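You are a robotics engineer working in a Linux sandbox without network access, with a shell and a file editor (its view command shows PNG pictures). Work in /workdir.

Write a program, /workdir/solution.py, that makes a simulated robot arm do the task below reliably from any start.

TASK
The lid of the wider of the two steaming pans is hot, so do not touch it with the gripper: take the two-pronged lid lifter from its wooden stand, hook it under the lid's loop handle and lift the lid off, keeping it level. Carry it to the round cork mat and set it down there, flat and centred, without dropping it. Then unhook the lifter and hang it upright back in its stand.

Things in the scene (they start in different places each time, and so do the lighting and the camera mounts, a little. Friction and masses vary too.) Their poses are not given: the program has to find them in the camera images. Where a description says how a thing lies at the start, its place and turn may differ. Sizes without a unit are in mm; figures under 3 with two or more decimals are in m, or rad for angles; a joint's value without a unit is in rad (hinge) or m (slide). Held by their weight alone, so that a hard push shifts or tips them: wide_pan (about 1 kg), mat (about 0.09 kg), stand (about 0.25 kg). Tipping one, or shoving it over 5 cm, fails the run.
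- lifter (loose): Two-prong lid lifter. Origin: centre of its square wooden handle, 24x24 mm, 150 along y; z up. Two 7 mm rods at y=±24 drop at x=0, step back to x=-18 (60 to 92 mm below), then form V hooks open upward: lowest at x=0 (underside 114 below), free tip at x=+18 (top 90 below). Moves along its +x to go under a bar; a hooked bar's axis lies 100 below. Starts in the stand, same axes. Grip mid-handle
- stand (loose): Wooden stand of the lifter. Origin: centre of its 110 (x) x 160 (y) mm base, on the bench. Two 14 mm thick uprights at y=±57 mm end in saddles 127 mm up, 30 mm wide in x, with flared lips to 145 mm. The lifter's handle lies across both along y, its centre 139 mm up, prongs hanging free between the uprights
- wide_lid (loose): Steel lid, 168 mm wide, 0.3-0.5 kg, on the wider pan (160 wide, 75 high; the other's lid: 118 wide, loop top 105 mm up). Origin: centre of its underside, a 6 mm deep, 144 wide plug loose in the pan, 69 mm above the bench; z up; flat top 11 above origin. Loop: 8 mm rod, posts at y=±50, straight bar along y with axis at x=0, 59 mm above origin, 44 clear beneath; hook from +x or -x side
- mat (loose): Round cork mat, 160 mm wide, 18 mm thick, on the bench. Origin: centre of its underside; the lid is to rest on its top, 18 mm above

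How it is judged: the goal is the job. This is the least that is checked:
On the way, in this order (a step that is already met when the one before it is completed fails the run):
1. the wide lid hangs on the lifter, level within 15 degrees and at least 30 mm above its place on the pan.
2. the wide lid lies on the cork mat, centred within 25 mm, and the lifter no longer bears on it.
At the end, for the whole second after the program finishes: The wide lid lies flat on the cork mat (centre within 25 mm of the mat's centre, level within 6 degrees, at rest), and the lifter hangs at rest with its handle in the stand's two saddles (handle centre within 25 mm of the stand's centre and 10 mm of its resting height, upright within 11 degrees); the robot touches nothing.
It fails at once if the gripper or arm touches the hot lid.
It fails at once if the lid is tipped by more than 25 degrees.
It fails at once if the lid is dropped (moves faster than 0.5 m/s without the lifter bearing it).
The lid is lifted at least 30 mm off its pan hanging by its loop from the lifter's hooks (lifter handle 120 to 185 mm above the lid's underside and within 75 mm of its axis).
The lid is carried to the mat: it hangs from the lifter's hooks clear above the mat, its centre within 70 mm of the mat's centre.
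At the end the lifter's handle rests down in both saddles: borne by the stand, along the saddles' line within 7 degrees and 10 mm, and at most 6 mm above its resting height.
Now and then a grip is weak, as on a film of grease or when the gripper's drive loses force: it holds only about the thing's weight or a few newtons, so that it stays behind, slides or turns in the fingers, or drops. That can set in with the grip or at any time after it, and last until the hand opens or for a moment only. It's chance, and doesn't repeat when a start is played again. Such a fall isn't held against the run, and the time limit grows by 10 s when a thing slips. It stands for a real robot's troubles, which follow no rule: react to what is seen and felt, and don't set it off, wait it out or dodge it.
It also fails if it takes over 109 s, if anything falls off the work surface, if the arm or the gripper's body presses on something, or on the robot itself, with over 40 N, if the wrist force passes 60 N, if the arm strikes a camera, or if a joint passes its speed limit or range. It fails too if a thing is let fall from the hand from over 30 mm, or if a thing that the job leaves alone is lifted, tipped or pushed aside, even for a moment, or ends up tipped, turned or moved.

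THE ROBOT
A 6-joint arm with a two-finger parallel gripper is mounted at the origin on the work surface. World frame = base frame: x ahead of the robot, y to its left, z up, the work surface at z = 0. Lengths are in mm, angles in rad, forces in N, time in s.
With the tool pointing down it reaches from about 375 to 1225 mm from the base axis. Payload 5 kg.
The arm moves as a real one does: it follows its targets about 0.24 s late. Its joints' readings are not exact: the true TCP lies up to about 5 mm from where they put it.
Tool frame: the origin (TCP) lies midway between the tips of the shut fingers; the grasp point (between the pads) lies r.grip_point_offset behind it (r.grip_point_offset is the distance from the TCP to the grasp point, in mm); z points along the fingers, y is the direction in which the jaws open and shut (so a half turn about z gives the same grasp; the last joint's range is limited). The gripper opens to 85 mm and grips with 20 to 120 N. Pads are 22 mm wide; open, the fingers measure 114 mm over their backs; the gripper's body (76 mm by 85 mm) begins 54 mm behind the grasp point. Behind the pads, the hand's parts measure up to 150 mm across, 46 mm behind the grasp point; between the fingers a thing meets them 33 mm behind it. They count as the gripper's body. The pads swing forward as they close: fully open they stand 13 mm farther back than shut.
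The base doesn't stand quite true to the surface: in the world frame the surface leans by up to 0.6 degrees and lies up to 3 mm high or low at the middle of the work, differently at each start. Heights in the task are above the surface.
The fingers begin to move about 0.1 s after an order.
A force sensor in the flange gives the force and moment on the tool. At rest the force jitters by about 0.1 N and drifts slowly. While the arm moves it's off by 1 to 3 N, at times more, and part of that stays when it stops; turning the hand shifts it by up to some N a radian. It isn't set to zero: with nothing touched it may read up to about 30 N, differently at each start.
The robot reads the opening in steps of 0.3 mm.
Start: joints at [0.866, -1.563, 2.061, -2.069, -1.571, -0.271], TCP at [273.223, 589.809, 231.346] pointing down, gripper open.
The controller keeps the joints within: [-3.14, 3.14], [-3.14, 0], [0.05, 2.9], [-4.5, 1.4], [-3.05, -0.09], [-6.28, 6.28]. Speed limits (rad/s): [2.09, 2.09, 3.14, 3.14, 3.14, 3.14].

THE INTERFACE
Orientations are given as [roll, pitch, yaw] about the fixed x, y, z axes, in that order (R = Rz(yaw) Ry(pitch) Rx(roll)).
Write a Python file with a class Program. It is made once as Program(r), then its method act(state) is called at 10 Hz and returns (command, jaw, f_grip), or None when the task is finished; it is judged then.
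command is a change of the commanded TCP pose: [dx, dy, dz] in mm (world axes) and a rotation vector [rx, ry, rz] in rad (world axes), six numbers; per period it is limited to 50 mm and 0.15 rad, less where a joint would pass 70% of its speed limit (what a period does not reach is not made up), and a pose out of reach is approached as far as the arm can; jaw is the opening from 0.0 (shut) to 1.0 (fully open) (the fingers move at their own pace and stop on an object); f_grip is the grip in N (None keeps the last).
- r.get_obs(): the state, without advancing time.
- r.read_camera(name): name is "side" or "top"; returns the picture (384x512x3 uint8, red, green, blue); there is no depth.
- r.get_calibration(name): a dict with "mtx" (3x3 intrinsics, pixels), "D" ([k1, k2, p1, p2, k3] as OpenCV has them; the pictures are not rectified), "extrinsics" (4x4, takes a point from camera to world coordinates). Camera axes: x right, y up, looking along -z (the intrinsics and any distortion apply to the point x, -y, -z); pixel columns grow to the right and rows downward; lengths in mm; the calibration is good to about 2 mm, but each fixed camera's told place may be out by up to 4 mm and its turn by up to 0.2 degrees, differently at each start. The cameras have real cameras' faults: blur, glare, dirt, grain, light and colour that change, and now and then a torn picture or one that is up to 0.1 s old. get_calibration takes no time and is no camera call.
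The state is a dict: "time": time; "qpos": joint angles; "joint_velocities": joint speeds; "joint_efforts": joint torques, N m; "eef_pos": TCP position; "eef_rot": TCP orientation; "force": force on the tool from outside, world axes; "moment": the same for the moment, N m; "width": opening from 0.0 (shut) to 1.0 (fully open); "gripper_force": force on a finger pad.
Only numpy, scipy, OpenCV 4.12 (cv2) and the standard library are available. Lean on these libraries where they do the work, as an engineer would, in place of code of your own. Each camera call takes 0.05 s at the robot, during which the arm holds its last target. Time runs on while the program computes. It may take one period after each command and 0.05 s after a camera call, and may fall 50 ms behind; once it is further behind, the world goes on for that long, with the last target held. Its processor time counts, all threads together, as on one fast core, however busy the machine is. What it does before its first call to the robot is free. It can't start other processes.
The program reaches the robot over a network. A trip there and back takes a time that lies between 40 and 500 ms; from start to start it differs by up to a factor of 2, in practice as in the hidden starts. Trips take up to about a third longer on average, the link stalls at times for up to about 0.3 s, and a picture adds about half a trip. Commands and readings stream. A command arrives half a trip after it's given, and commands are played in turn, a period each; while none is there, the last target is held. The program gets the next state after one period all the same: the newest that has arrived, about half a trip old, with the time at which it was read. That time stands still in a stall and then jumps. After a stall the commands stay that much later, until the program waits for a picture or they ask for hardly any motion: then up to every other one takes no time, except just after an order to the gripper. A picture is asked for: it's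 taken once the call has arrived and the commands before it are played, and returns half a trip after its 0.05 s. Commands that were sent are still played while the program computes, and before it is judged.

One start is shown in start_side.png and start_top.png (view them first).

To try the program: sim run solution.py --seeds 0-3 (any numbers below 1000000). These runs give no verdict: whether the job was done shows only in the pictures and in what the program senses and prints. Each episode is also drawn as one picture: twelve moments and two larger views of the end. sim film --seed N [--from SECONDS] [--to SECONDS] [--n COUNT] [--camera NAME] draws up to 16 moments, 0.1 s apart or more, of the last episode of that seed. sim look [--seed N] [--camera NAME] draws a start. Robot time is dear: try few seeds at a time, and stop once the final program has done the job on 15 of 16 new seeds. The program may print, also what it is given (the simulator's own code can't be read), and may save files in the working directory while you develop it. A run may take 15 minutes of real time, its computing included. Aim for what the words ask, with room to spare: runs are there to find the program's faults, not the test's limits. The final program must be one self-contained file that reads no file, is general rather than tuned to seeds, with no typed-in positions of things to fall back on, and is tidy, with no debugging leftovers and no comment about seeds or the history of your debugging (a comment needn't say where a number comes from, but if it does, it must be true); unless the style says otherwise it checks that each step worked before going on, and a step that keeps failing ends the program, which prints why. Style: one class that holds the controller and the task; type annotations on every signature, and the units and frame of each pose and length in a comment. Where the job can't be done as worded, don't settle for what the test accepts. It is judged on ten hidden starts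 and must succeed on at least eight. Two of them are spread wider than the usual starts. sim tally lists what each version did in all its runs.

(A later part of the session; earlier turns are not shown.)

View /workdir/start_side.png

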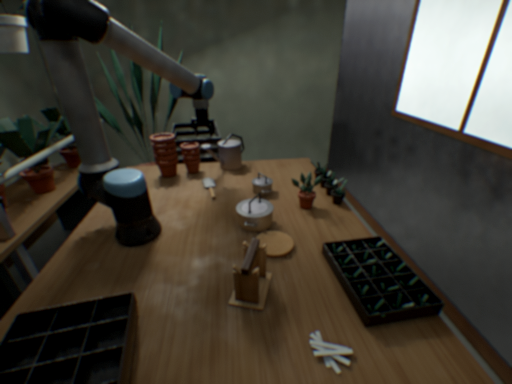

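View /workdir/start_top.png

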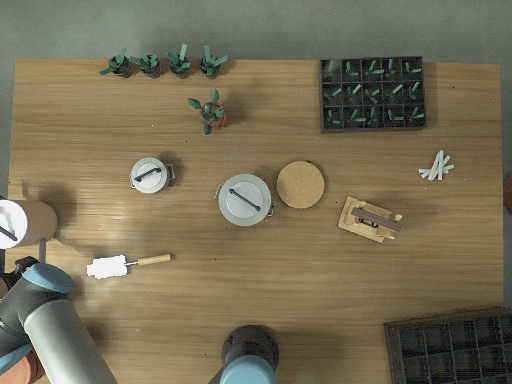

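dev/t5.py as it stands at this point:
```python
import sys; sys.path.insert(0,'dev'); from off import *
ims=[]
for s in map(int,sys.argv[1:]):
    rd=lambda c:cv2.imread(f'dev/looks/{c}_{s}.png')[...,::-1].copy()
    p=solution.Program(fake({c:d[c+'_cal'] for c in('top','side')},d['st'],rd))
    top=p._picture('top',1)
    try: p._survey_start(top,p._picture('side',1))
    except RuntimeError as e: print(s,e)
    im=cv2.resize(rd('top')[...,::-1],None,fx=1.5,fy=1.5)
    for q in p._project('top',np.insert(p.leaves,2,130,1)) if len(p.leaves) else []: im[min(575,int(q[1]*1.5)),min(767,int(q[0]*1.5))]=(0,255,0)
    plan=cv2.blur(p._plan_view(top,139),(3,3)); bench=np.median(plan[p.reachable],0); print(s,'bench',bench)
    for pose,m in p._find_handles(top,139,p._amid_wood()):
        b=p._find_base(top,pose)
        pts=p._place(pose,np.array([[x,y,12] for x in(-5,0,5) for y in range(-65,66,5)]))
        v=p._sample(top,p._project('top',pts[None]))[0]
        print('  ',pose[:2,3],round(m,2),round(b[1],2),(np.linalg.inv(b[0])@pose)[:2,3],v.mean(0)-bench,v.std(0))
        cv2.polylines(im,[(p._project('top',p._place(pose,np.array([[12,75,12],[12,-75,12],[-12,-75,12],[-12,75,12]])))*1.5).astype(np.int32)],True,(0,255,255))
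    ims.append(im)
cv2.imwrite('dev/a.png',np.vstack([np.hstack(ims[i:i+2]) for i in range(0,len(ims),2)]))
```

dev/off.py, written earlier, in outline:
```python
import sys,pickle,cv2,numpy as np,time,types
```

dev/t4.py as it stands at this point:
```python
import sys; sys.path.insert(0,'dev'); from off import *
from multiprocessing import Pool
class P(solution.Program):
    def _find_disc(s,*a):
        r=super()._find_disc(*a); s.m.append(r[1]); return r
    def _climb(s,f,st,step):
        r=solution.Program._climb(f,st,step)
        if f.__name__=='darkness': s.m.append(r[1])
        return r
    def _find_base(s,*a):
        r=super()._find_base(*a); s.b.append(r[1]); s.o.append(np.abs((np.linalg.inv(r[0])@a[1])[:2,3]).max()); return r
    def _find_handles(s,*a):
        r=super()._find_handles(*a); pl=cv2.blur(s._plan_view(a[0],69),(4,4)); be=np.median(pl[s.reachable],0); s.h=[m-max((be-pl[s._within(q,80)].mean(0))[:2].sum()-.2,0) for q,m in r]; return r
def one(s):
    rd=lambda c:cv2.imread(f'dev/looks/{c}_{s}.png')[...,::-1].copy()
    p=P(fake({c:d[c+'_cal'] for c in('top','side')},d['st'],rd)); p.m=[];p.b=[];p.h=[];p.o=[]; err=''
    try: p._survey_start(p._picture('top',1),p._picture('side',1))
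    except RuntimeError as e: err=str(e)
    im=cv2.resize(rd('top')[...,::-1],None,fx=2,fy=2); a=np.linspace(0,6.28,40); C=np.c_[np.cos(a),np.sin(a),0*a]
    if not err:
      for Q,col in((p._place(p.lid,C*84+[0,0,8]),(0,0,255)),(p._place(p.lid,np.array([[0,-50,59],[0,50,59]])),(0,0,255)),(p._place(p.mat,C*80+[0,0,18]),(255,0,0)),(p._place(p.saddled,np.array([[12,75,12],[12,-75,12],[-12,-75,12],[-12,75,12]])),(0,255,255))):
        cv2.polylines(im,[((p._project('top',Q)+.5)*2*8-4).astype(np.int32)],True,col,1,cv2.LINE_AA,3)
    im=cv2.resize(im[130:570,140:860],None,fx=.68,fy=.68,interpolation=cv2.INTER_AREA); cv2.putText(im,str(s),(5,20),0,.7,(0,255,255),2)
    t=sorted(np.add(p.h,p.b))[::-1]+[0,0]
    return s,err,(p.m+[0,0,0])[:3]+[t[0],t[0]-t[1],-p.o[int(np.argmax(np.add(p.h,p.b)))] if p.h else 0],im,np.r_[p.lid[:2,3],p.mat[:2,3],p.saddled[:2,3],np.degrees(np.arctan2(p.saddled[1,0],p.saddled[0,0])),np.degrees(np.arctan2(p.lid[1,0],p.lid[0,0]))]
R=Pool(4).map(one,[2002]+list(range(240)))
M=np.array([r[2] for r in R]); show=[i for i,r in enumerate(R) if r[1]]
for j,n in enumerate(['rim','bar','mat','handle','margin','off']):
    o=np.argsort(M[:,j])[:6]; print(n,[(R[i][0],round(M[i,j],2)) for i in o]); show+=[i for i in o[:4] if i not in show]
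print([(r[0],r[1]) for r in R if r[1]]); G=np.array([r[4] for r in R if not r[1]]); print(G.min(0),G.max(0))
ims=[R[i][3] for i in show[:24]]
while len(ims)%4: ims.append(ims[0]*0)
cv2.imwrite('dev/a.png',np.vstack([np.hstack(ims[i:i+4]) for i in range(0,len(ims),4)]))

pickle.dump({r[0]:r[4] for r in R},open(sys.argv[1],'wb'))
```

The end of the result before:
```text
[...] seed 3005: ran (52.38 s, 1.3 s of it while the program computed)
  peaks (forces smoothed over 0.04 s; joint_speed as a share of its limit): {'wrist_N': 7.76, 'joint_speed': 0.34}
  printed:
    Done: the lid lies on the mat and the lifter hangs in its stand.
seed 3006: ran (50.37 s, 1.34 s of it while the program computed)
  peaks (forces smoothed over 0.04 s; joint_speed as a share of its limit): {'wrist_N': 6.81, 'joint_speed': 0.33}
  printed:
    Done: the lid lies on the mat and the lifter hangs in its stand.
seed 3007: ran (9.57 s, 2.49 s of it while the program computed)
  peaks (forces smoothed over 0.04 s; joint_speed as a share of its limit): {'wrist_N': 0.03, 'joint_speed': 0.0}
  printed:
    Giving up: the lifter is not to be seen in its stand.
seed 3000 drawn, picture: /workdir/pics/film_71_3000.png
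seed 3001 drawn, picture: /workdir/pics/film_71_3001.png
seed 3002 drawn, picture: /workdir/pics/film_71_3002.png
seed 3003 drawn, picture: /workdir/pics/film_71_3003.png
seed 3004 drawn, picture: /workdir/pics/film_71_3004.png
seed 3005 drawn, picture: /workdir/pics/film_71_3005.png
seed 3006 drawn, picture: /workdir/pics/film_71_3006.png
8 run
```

```bash
cd /workdir && sim look --seed 3007 --camera top; sim look --seed 3007 --camera side; ls -t pics | head -4; ls dev/looks | head -3; ls dev; grep -n "2002" -r dev/*.sh dev/*.py | head
```

```text
picture: /workdir/pics/look_503.png
picture: /workdir/pics/look_504.png
look_504.png
look_503.png
film_71_3006.png
film_71_3005.png
side_0.png
side_1.png
side_10.png
a.png
b.png
dbg.py
drop.py
dropstop.py
e0.pkl
exp1.py
g0.pkl
grab.py
inj.py
last.py
lg.py
looks
m0.png
m1.png
new.pkl
off.py
off2.py
quiet.py
run.sh
runs
show.py
side.png
t1.py
t2.py
t3.py
t4.py
t5.py
t6.py
top.png
v16.py
v17.py
vis0.py
vis1.py
wrap.py
dev/t4.py:26:R=Pool(4).map(one,[2002]+list(range(240)))
dev/t6.py:20:A=np.array(sum(Pool(4).map(one,[2002]+list(range(240))),[]),float)
```

```bash
cd /workdir && cp pics/look_503.png dev/looks/top_3007.png; cp pics/look_504.png dev/looks/side_3007.png; python3 -c "
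import cv2;print(cv2.imread('dev/looks/top_3007.png').shape)"; python3 dev/t5.py 3007 3007
```

View /workdir/dev/a.png

```text
(384, 512, 3)
3007 the lifter is not to be seen in its stand
3007 bench [ 5.23  0.26 -0.05]
   [889.67 352.71] 0.37 0.2 [-0.25 -3.22] [-0.54 -0.15  0.01] [0.1  0.13 0.04]
   [888.94 274.97] 0.35 0.34 [ 7.85 20.03] [-0.48 -0.13  0.02] [0.12 0.14 0.03]
   [ 742.41 -267.64] 0.52 0.17 [-1.14  0.05] [-0.53 -0.2   0.02] [0.17 0.08 0.02]
   [476.91 774.44] 0.31 0.11 [ 7.24 -3.73] [ 0.16 -0.27  0.02] [0.01 0.01 0.01]
   [735.54  63.72] 0.27 0.27 [-11.85  -2.73] [-0.11  0.08  0.07] [0.15 0.13 0.08]
3007 the lifter is not to be seen in its stand
3007 bench [ 5.23  0.26 -0.05]
   [889.67 352.71] 0.37 0.2 [-0.25 -3.22] [-0.54 -0.15  0.01] [0.1  0.13 0.04]
   [888.94 274.97] 0.35 0.34 [ 7.85 20.03] [-0.48 -0.13  0.02] [0.12 0.14 0.03]
   [ 742.41 -267.64] 0.52 0.17 [-1.14  0.05] [-0.53 -0.2   0.02] [0.17 0.08 0.02]
   [476.91 774.44] 0.31 0.11 [ 7.24 -3.73] [ 0.16 -0.27  0.02] [0.01 0.01 0.01]
   [735.54  63.72] 0.27 0.27 [-11.85  -2.73] [-0.11  0.08  0.07] [0.15 0.13 0.08]
```

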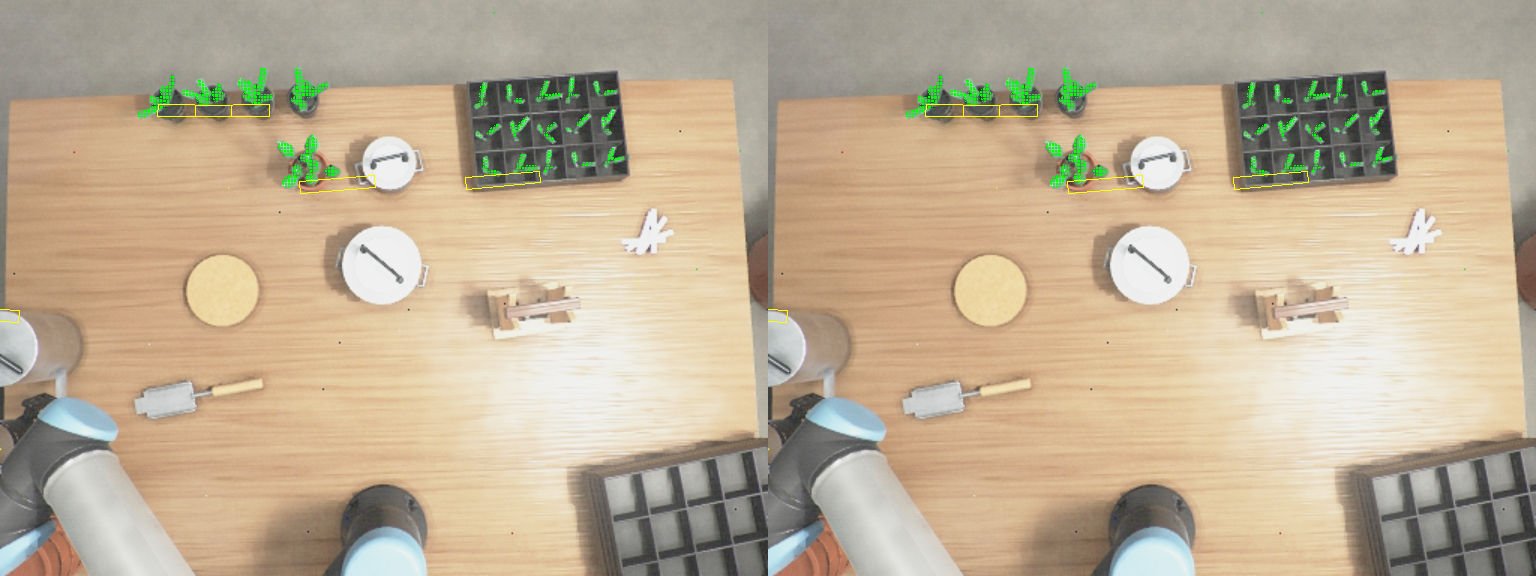

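```bash
cd /workdir && python3 - <<'E'
import sys; sys.path.insert(0,'dev'); from off import *
s=3007
rd=lambda c:cv2.imread(f'dev/looks/{c}_{s}.png')[...,::-1].copy()
p=solution.Program(fake({c:d[c+'_cal'] for c in('top','side')},d['st'],rd))
top=p._picture('top',1)
try: p._survey_start(top,p._picture('side',1))
except RuntimeError as e: print(e)
for pose,m in p._find_handles(top,139,p.reachable): print(pose[:2,3],np.degrees(np.arctan2(pose[1,0],pose[0,0])),m,p._find_base(top,pose)[1])
print()
for pose,m in p._find_handles(top,139,p._within(p._pose((480,-330,0)),80)): print(pose[:2,3],np.degrees(np.arctan2(pose[1,0],pose[0,0])),m,p._find_base(top,pose)[1], p._amid_wood()[p._within(pose,3)])
im=np.vstack([np.uint8(p.wooden)[::-1,::-1]*255,np.uint8(p._amid_wood())[::-1,::-1]*255])
crop=cv2.resize(rd('top')[160:255,300:420,::-1],None,fx=6.67,fy=6.67,interpolation=cv2.INTER_CUBIC)
cv2.imwrite('dev/a.png',np.hstack([cv2.cvtColor(im,8),crop[:634]]))
E
```

View /workdir/dev/a.png

```text
the lifter is not to be seen in its stand
[ 750.75 -375.78] 4.177260184965475 0.5253296494483948 0.3032744824886322
[ 744.16 -297.75] 4.319062505330032 0.5453113913536072 0.22516246140003204
[ 890.16 -423.63] 15.551427618908468 0.48821553587913513 0.2548508644104004
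[ 891.48 -368.42] 1.6308879990364635 0.5053701996803284 0.28473100066185
[ 891.32 -321.73] 6.9338153249922145 0.5119430422782898 0.38295140862464905

[ 487.66 -341.42] 7.4235462082914285 0.4467526972293854 0.39625588059425354 [False False  True  True]
[ 481.04 -303.29] 9.475144903933474 0.34363803267478943 0.2477329522371292 [ True  True  True]
```

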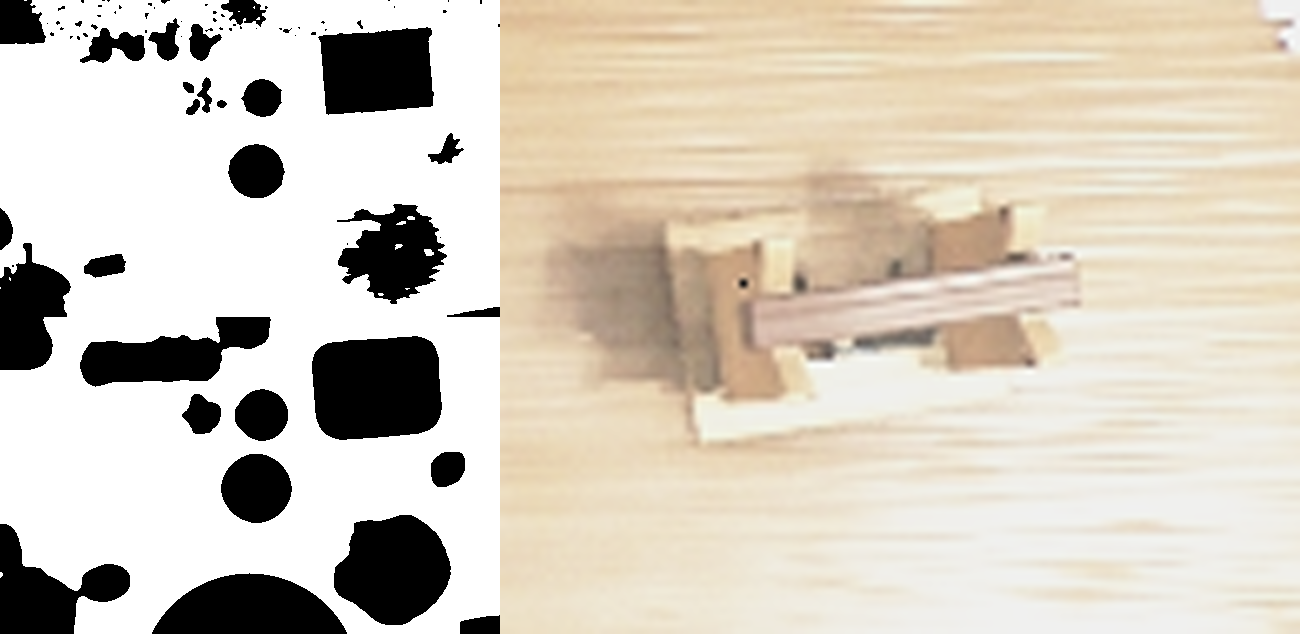

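```bash
cd /workdir && time (for s in $(seq 240 539); do f=$(sim look --seed $s --camera top | awk '{print $2}'); mv $f dev/looks/top_$s.png; cp dev/looks/side_0.png dev/looks/side_$s.png; done); ls dev/looks | wc -l
```

```text
1096

real	13m15.136s
user	0m10.838s
sys	0m3.711s
```

```bash
cd /workdir && sed -i 's/\[2002\]+list(range(240))/[2002,3007]+list(range(540))/' dev/t4.py && python3 - <<'E'
t=open('dev/t4.py').read()
t=t.replace("ims=[R[i][3]","odd=[i for i,r in enumerate(R) if not r[1] and not(310<r[4][4]<630 and -450<r[4][5]<-160 and 390<r[4][0]<770 and 390<r[4][2]<770 and abs(r[4][1])<460 and abs(r[4][3])<460 and np.hypot(*(r[4][:2]-r[4][2:4]))>160)]; print('odd',[R[i][0] for i in odd]); show=odd+[i for i in show if i not in odd]\nims=[R[i][3]")
open('dev/t4.py','w').write(t)
E
time python3 dev/t4.py dev/v17.pkl
```

View /workdir/dev/a.png

```text
rim [(241, 0.28), (78, 0.29), (528, 0.29), (519, 0.49), (76, 0.5), (2002, 0.5)]
bar [(241, 0.03), (78, 0.08), (356, 0.14), (358, 0.15), (421, 0.18), (483, 0.2)]
mat [(78, 0.0), (241, 0.0), (528, 0.0), (177, 0.44), (441, 0.47), (521, 0.49)]
handle [(78, 0.0), (241, 0.0), (528, 0.0), (281, 0.35), (423, 0.41), (253, 0.67)]
margin [(528, 0.0), (241, 0.0), (78, 0.0), (424, 0.0), (423, 0.01), (253, 0.01)]
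off [(3007, -20.03), (307, -12.52), (285, -10.59), (197, -9.14), (11, -9.09), (39, -8.87)]
[(3007, 'the lifter is not to be seen in its stand'), (78, 'the wide lid is not to be seen'), (241, 'the wide lid is not to be seen'), (253, 'the lifter is not to be seen in its stand'), (281, 'the lifter is not to be seen in its stand'), (307, 'the lifter is not to be seen in its stand'), (423, 'the lifter is not to be seen in its stand'), (528, 'the wide lid is not to be seen')]
[ 402.62 -241.03  384.35 -220.02  313.57 -751.33  -88.87  -59.92] [ 744.86  429.89  908.51  422.07  611.89 -161.18   21.4    60.14]
odd [284, 429, 468, 519]

real	5m6.773s
user	19m10.828s
sys	0m59.445s
```

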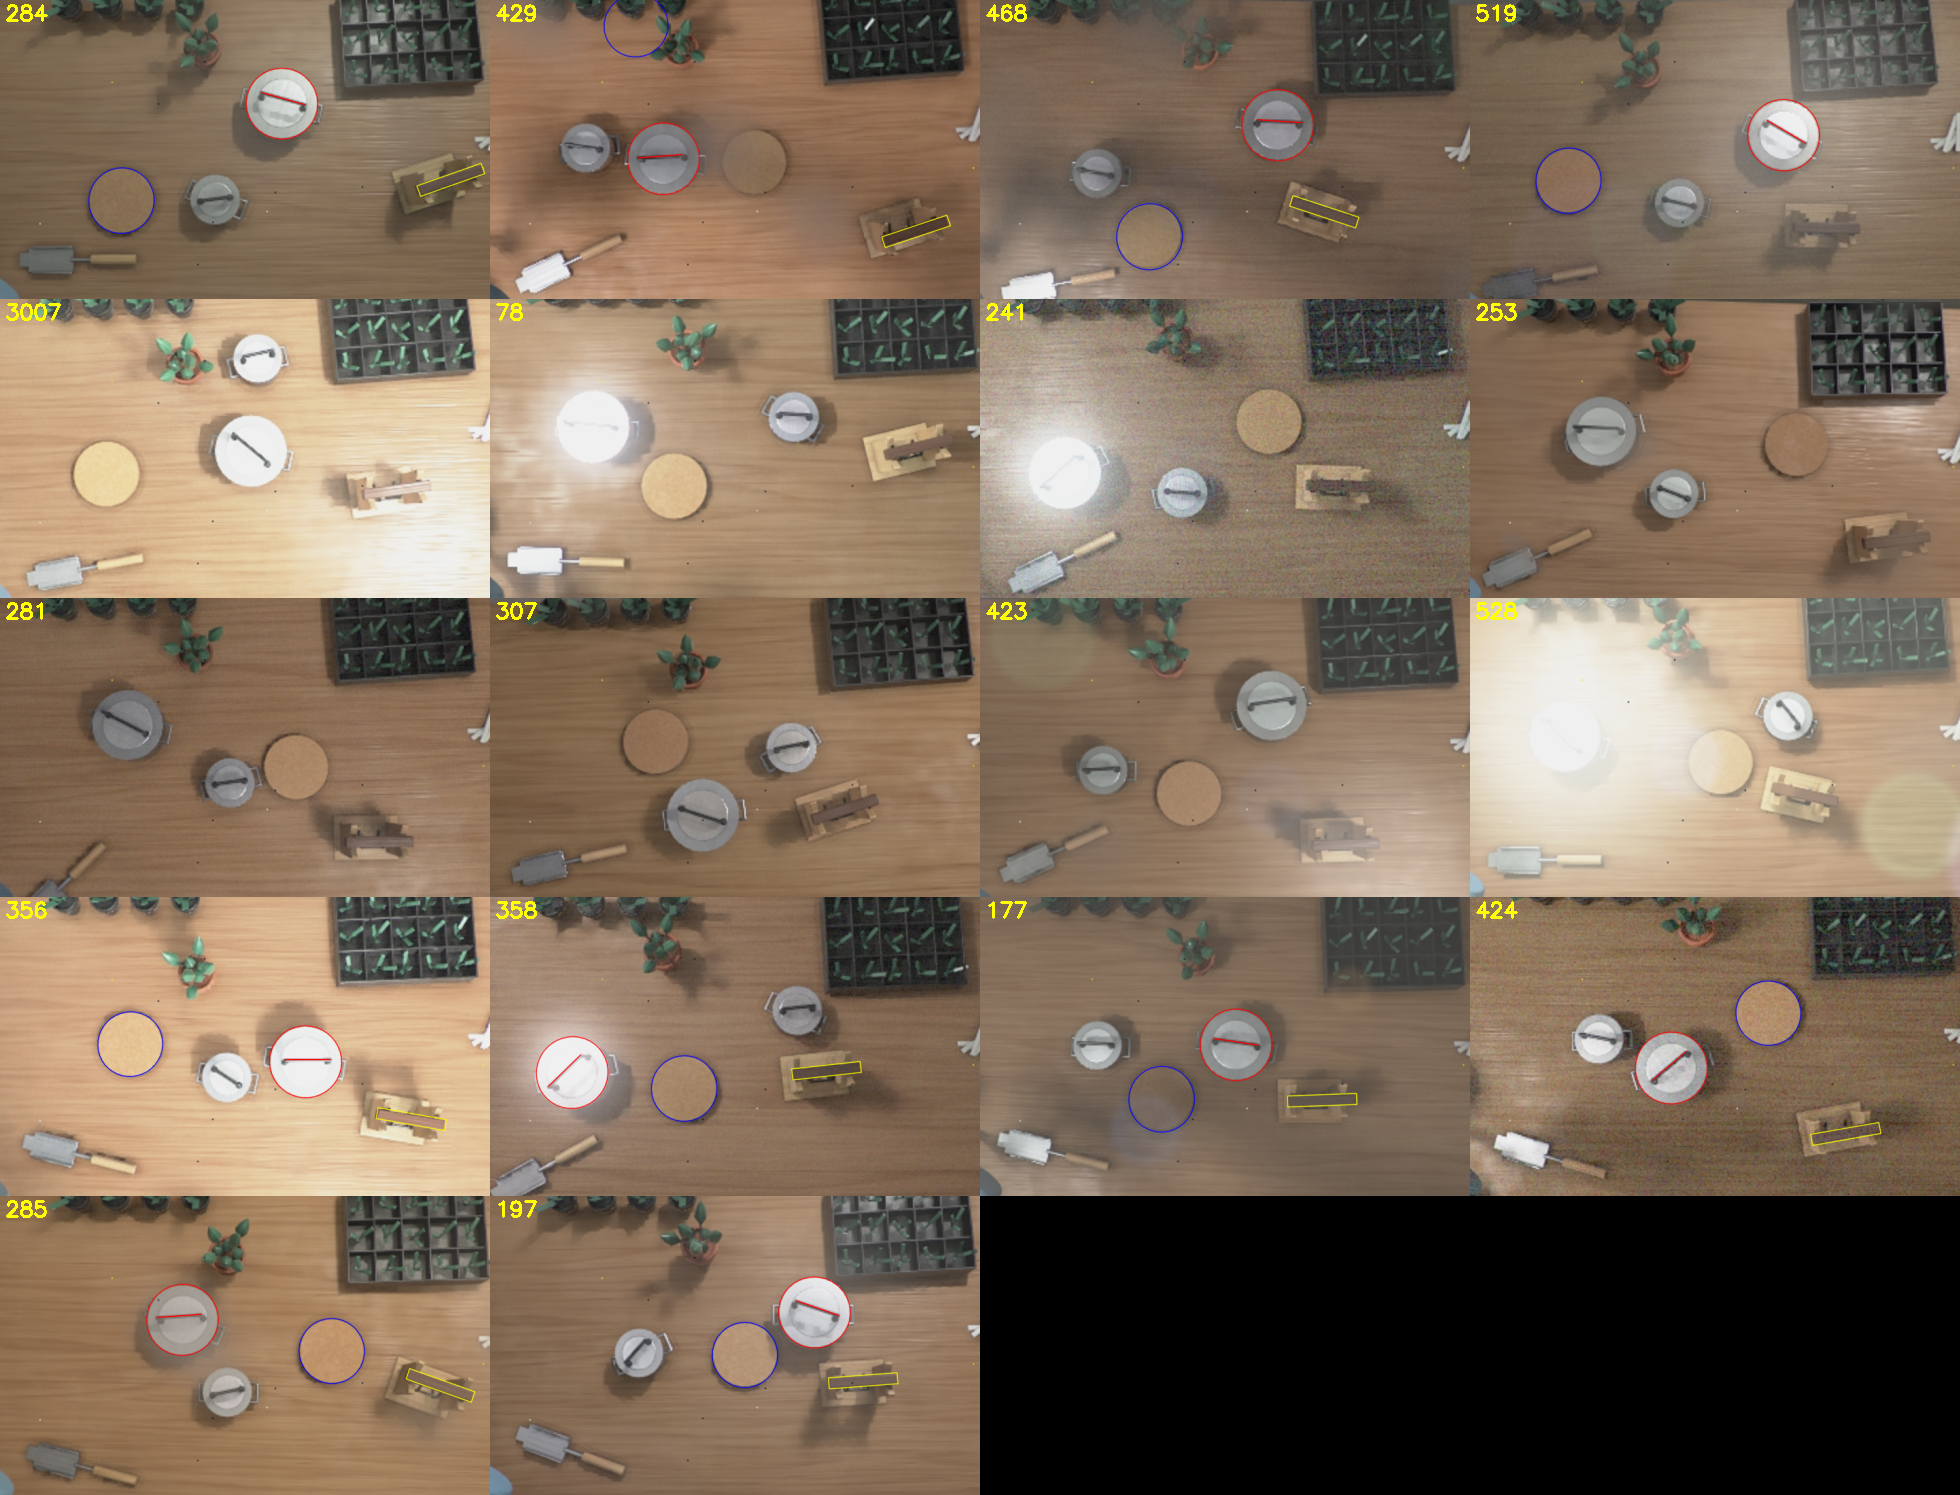

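```bash
cd /workdir && cat > dev/t7.py <<'E'
import sys; sys.path.insert(0,'dev'); from off import *
# rough true handle centres read from the montage (pixel in 490x299 tile)
def world(p,u,v,z):
    px=np.array([u/.68+140,v/.68+130])/2
    P=p._project('top',np.insert(p.grid,2,z,axis=-1)); i=np.unravel_index(np.linalg.norm(P-px,axis=-1).argmin(),P.shape[:2]); return p.grid[i]
ims=[]
for s,u,v in((253,423,243),(281,380,242),(307,355,212),(423,366,243),(519,353,228),(3007,395,192),(424,375,238),(84,347,213),(123,417,170)):
    rd=lambda c:cv2.imread(f'dev/looks/{c}_{s}.png')[...,::-1].copy()
    p=solution.Program(fake({c:d[c+'_cal'] for c in('top','side')},d['st'],rd))
    top=p._picture('top',1)
    try: p._survey_start(top,p._picture('side',1))
    except RuntimeError as e: pass
    c=world(p,u,v,139); print(s,c)
    pk=p._peaks
    def peaks(score,allowed,count):
        r=pk(score,allowed,count); print('    peaks',[(tuple(p.grid[i]),round(float(score[i]),3)) for i in r],'true',score[p._within(p._pose((*c,0)),15)].max(), p._amid_wood()[p._within(p._pose((*c,0)),15)].mean()); return r
    p._peaks=peaks
    im=cv2.resize(rd('top')[...,::-1],None,fx=6,fy=6,interpolation=cv2.INTER_CUBIC)
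    for pose,m in p._find_handles(top,139,p._amid_wood()):
        print('  ',pose[:2,3],round(m,2),round(p._find_base(top,pose)[1],2))
        cv2.polylines(im,[((p._project('top',p._place(pose,np.array([[12,75,12],[12,-75,12],[-12,-75,12],[-12,75,12]])))+.5)*6).astype(np.int32)],True,(0,255,255))
    p._peaks=pk
    q=p._pose((*c,139)); 
    for pose,m in p._find_handles(top,139,p._within(q,25)): print('   local',pose[:2,3],round(m,2),round(p._find_base(top,pose)[1],2))
    ims.append(cv2.getRectSubPix(im,(600,400),tuple(map(float,p._project('top',q[:3,3])*6))))
cv2.imwrite('dev/a.png',np.vstack([np.hstack(ims[i:i+3]) for i in range(0,len(ims),3)]))
s=429
p=solution.Program(fake({c:d[c+'_cal'] for c in('top','side')},d['st'],rd)); top=p._picture('top',1); p._survey_start(top,p._picture('side',1))
print(p._find_disc(top,80,18,p._amid_wood(),p._any_edge),p._find_disc(top,80,18,p._within(p._pose((*world(p,265,162,18),0)),30),p._any_edge), p._amid_wood()[p._within(p._pose((*world(p,265,162,18),0)),10)].mean())
E
python3 dev/t7.py
```

View /workdir/dev/a.png

```text
253 [ 372. -399.]
    peaks [((882.0, 324.0), 0.074), ((876.0, 243.0), 0.066), ((756.0, 81.0), 0.064), ((150.0, -750.0), 0.061), ((153.0, -723.0), 0.06)] true 0.054338247 1.0
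   [882.51 324.7 ] 0.4 0.23
   [880.13 237.47] 0.44 0.26
   [757.84  74.83] 0.34 0.11
   [ 147.27 -736.11] 0.37 0.29
   [ 153.26 -729.38] 0.38 0.29
   local [ 376.54 -405.96] 0.42 0.49
281 [ 375. -306.]
    peaks [((639.0, 741.0), 0.084), ((588.0, 738.0), 0.084), ((696.0, 744.0), 0.083), ((669.0, 744.0), 0.083), ((765.0, 744.0), 0.082)] true 0.06003104 1.0
   [673.23 733.74] 0.13 0.2
   [559.04 729.75] 0.16 0.19
   [689.14 733.97] 0.13 0.12
   [669.79 729.74] 0.13 0.19
   [745.46 736.08] 0.11 0.13
   local [ 371.87 -296.68] 0.48 0.45
307 [ 441. -252.]
    peaks [((810.0, 732.0), 0.123), ((603.0, 732.0), 0.121), ((546.0, 732.0), 0.12), ((570.0, 732.0), 0.12), ((663.0, 735.0), 0.12)] true 0.089583464 1.0
   [817.77 728.78] 0.08 0.15
   [573.77 745.01] 0.3 0.3
   [544.39 744.93] 0.33 0.37
   [558.18 744.86] 0.31 0.37
   [655.09 745.73] 0.27 0.1
   local [ 441.6  -249.76] 0.58 0.4
423 [ 372. -273.]
    peaks [((858.0, 747.0), 0.063), ((612.0, 729.0), 0.063), ((732.0, 732.0), 0.06), ((744.0, 87.0), 0.051), ((741.0, 147.0), 0.051)] true 0.02342185 1.0
   [861.22 708.76] 0.14 0.09
   [591.17 722.73] 0.05 0.1
   [710.47 743.35] 0.2 0.21
   [747.78  72.15] 0.25 0.16
   [741.04 161.48] 0.25 0.09
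519 [ 405. -246.]
    peaks [((549.0, -747.0), 0.109), ((708.0, 162.0), 0.065), ((861.0, 204.0), 0.063), ((405.0, -252.0), 0.062), ((753.0, -744.0), 0.061)] true 0.06168128 1.0
   [ 527.79 -751.33] 0.41 0.34
   [703.96 165.86] 0.26 0.09
   [862.99 204.22] 0.34 0.33
   [ 402.46 -247.67] 0.38 0.29
   [ 724.8  -747.06] 0.29 0.18
   local [ 402.46 -247.67] 0.38 0.29
3007 [ 483. -339.]
    peaks [((888.0, 351.0), 0.075), ((888.0, 270.0), 0.067), ((738.0, -246.0), 0.064), ((480.0, 747.0), 0.06), ((738.0, 57.0), 0.058)] true 0.050575364 0.3333333333333333
   [889.67 352.71] 0.37 0.2
   [888.94 274.97] 0.35 0.34
   [ 742.41 -267.64] 0.52 0.17
   [476.91 774.44] 0.31 0.11
   [735.54  63.72] 0.27 0.27
   local [ 487.66 -341.42] 0.45 0.4
424 [ 384. -294.]
    peaks [((390.0, -291.0), 0.113), ((396.0, -327.0), 0.106), ((396.0, -357.0), 0.098), ((921.0, 150.0), 0.098), ((921.0, 339.0), 0.095)] true 0.113147415 1.0
   [ 389.17 -291.26] 0.59 0.67
   [ 388.   -291.88] 0.59 0.67
   [ 391.98 -353.54] 0.49 0.28
   [925.67 149.32] 0.46 0.33
   [924.55 332.74] 0.48 0.36
   local [ 389.17 -291.26] 0.59 0.67
84 [ 438. -234.]
    peaks [((570.0, -744.0), 0.096), ((438.0, -228.0), 0.095), ((171.0, -483.0), 0.08), ((918.0, 354.0), 0.065), ((918.0, 267.0), 0.064)] true 0.094692595 1.0
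   [ 549.72 -752.5 ] 0.38 0.38
   [ 438.45 -231.2 ] 0.51 0.35
   [ 173.55 -494.  ] 0.27 0.12
   [915.92 373.06] 0.41 0.2
   [915.23 260.99] 0.39 0.19
   local [ 438.45 -231.2 ] 0.51 0.35
123 [ 531. -390.]
    peaks [((576.0, -750.0), 0.117), ((666.0, -750.0), 0.107), ((876.0, -750.0), 0.097), ((528.0, -390.0), 0.095), ((858.0, 747.0), 0.087)] true 0.09502284 1.0
   [ 563.36 -756.3 ] 0.47 0.36
   [ 630.11 -758.46] 0.36 0.32
   [ 870.07 -754.24] 0.21 0.2
   [ 534.09 -385.76] 0.52 0.45
   [862.49 756.65] 0.29 0.31
   local [ 534.09 -385.76] 0.52 0.45
(array([908.51, 237.66]), 0.5014360547065735) (array([559.34, -54.01]), 0.4849339723587036) 1.0
```

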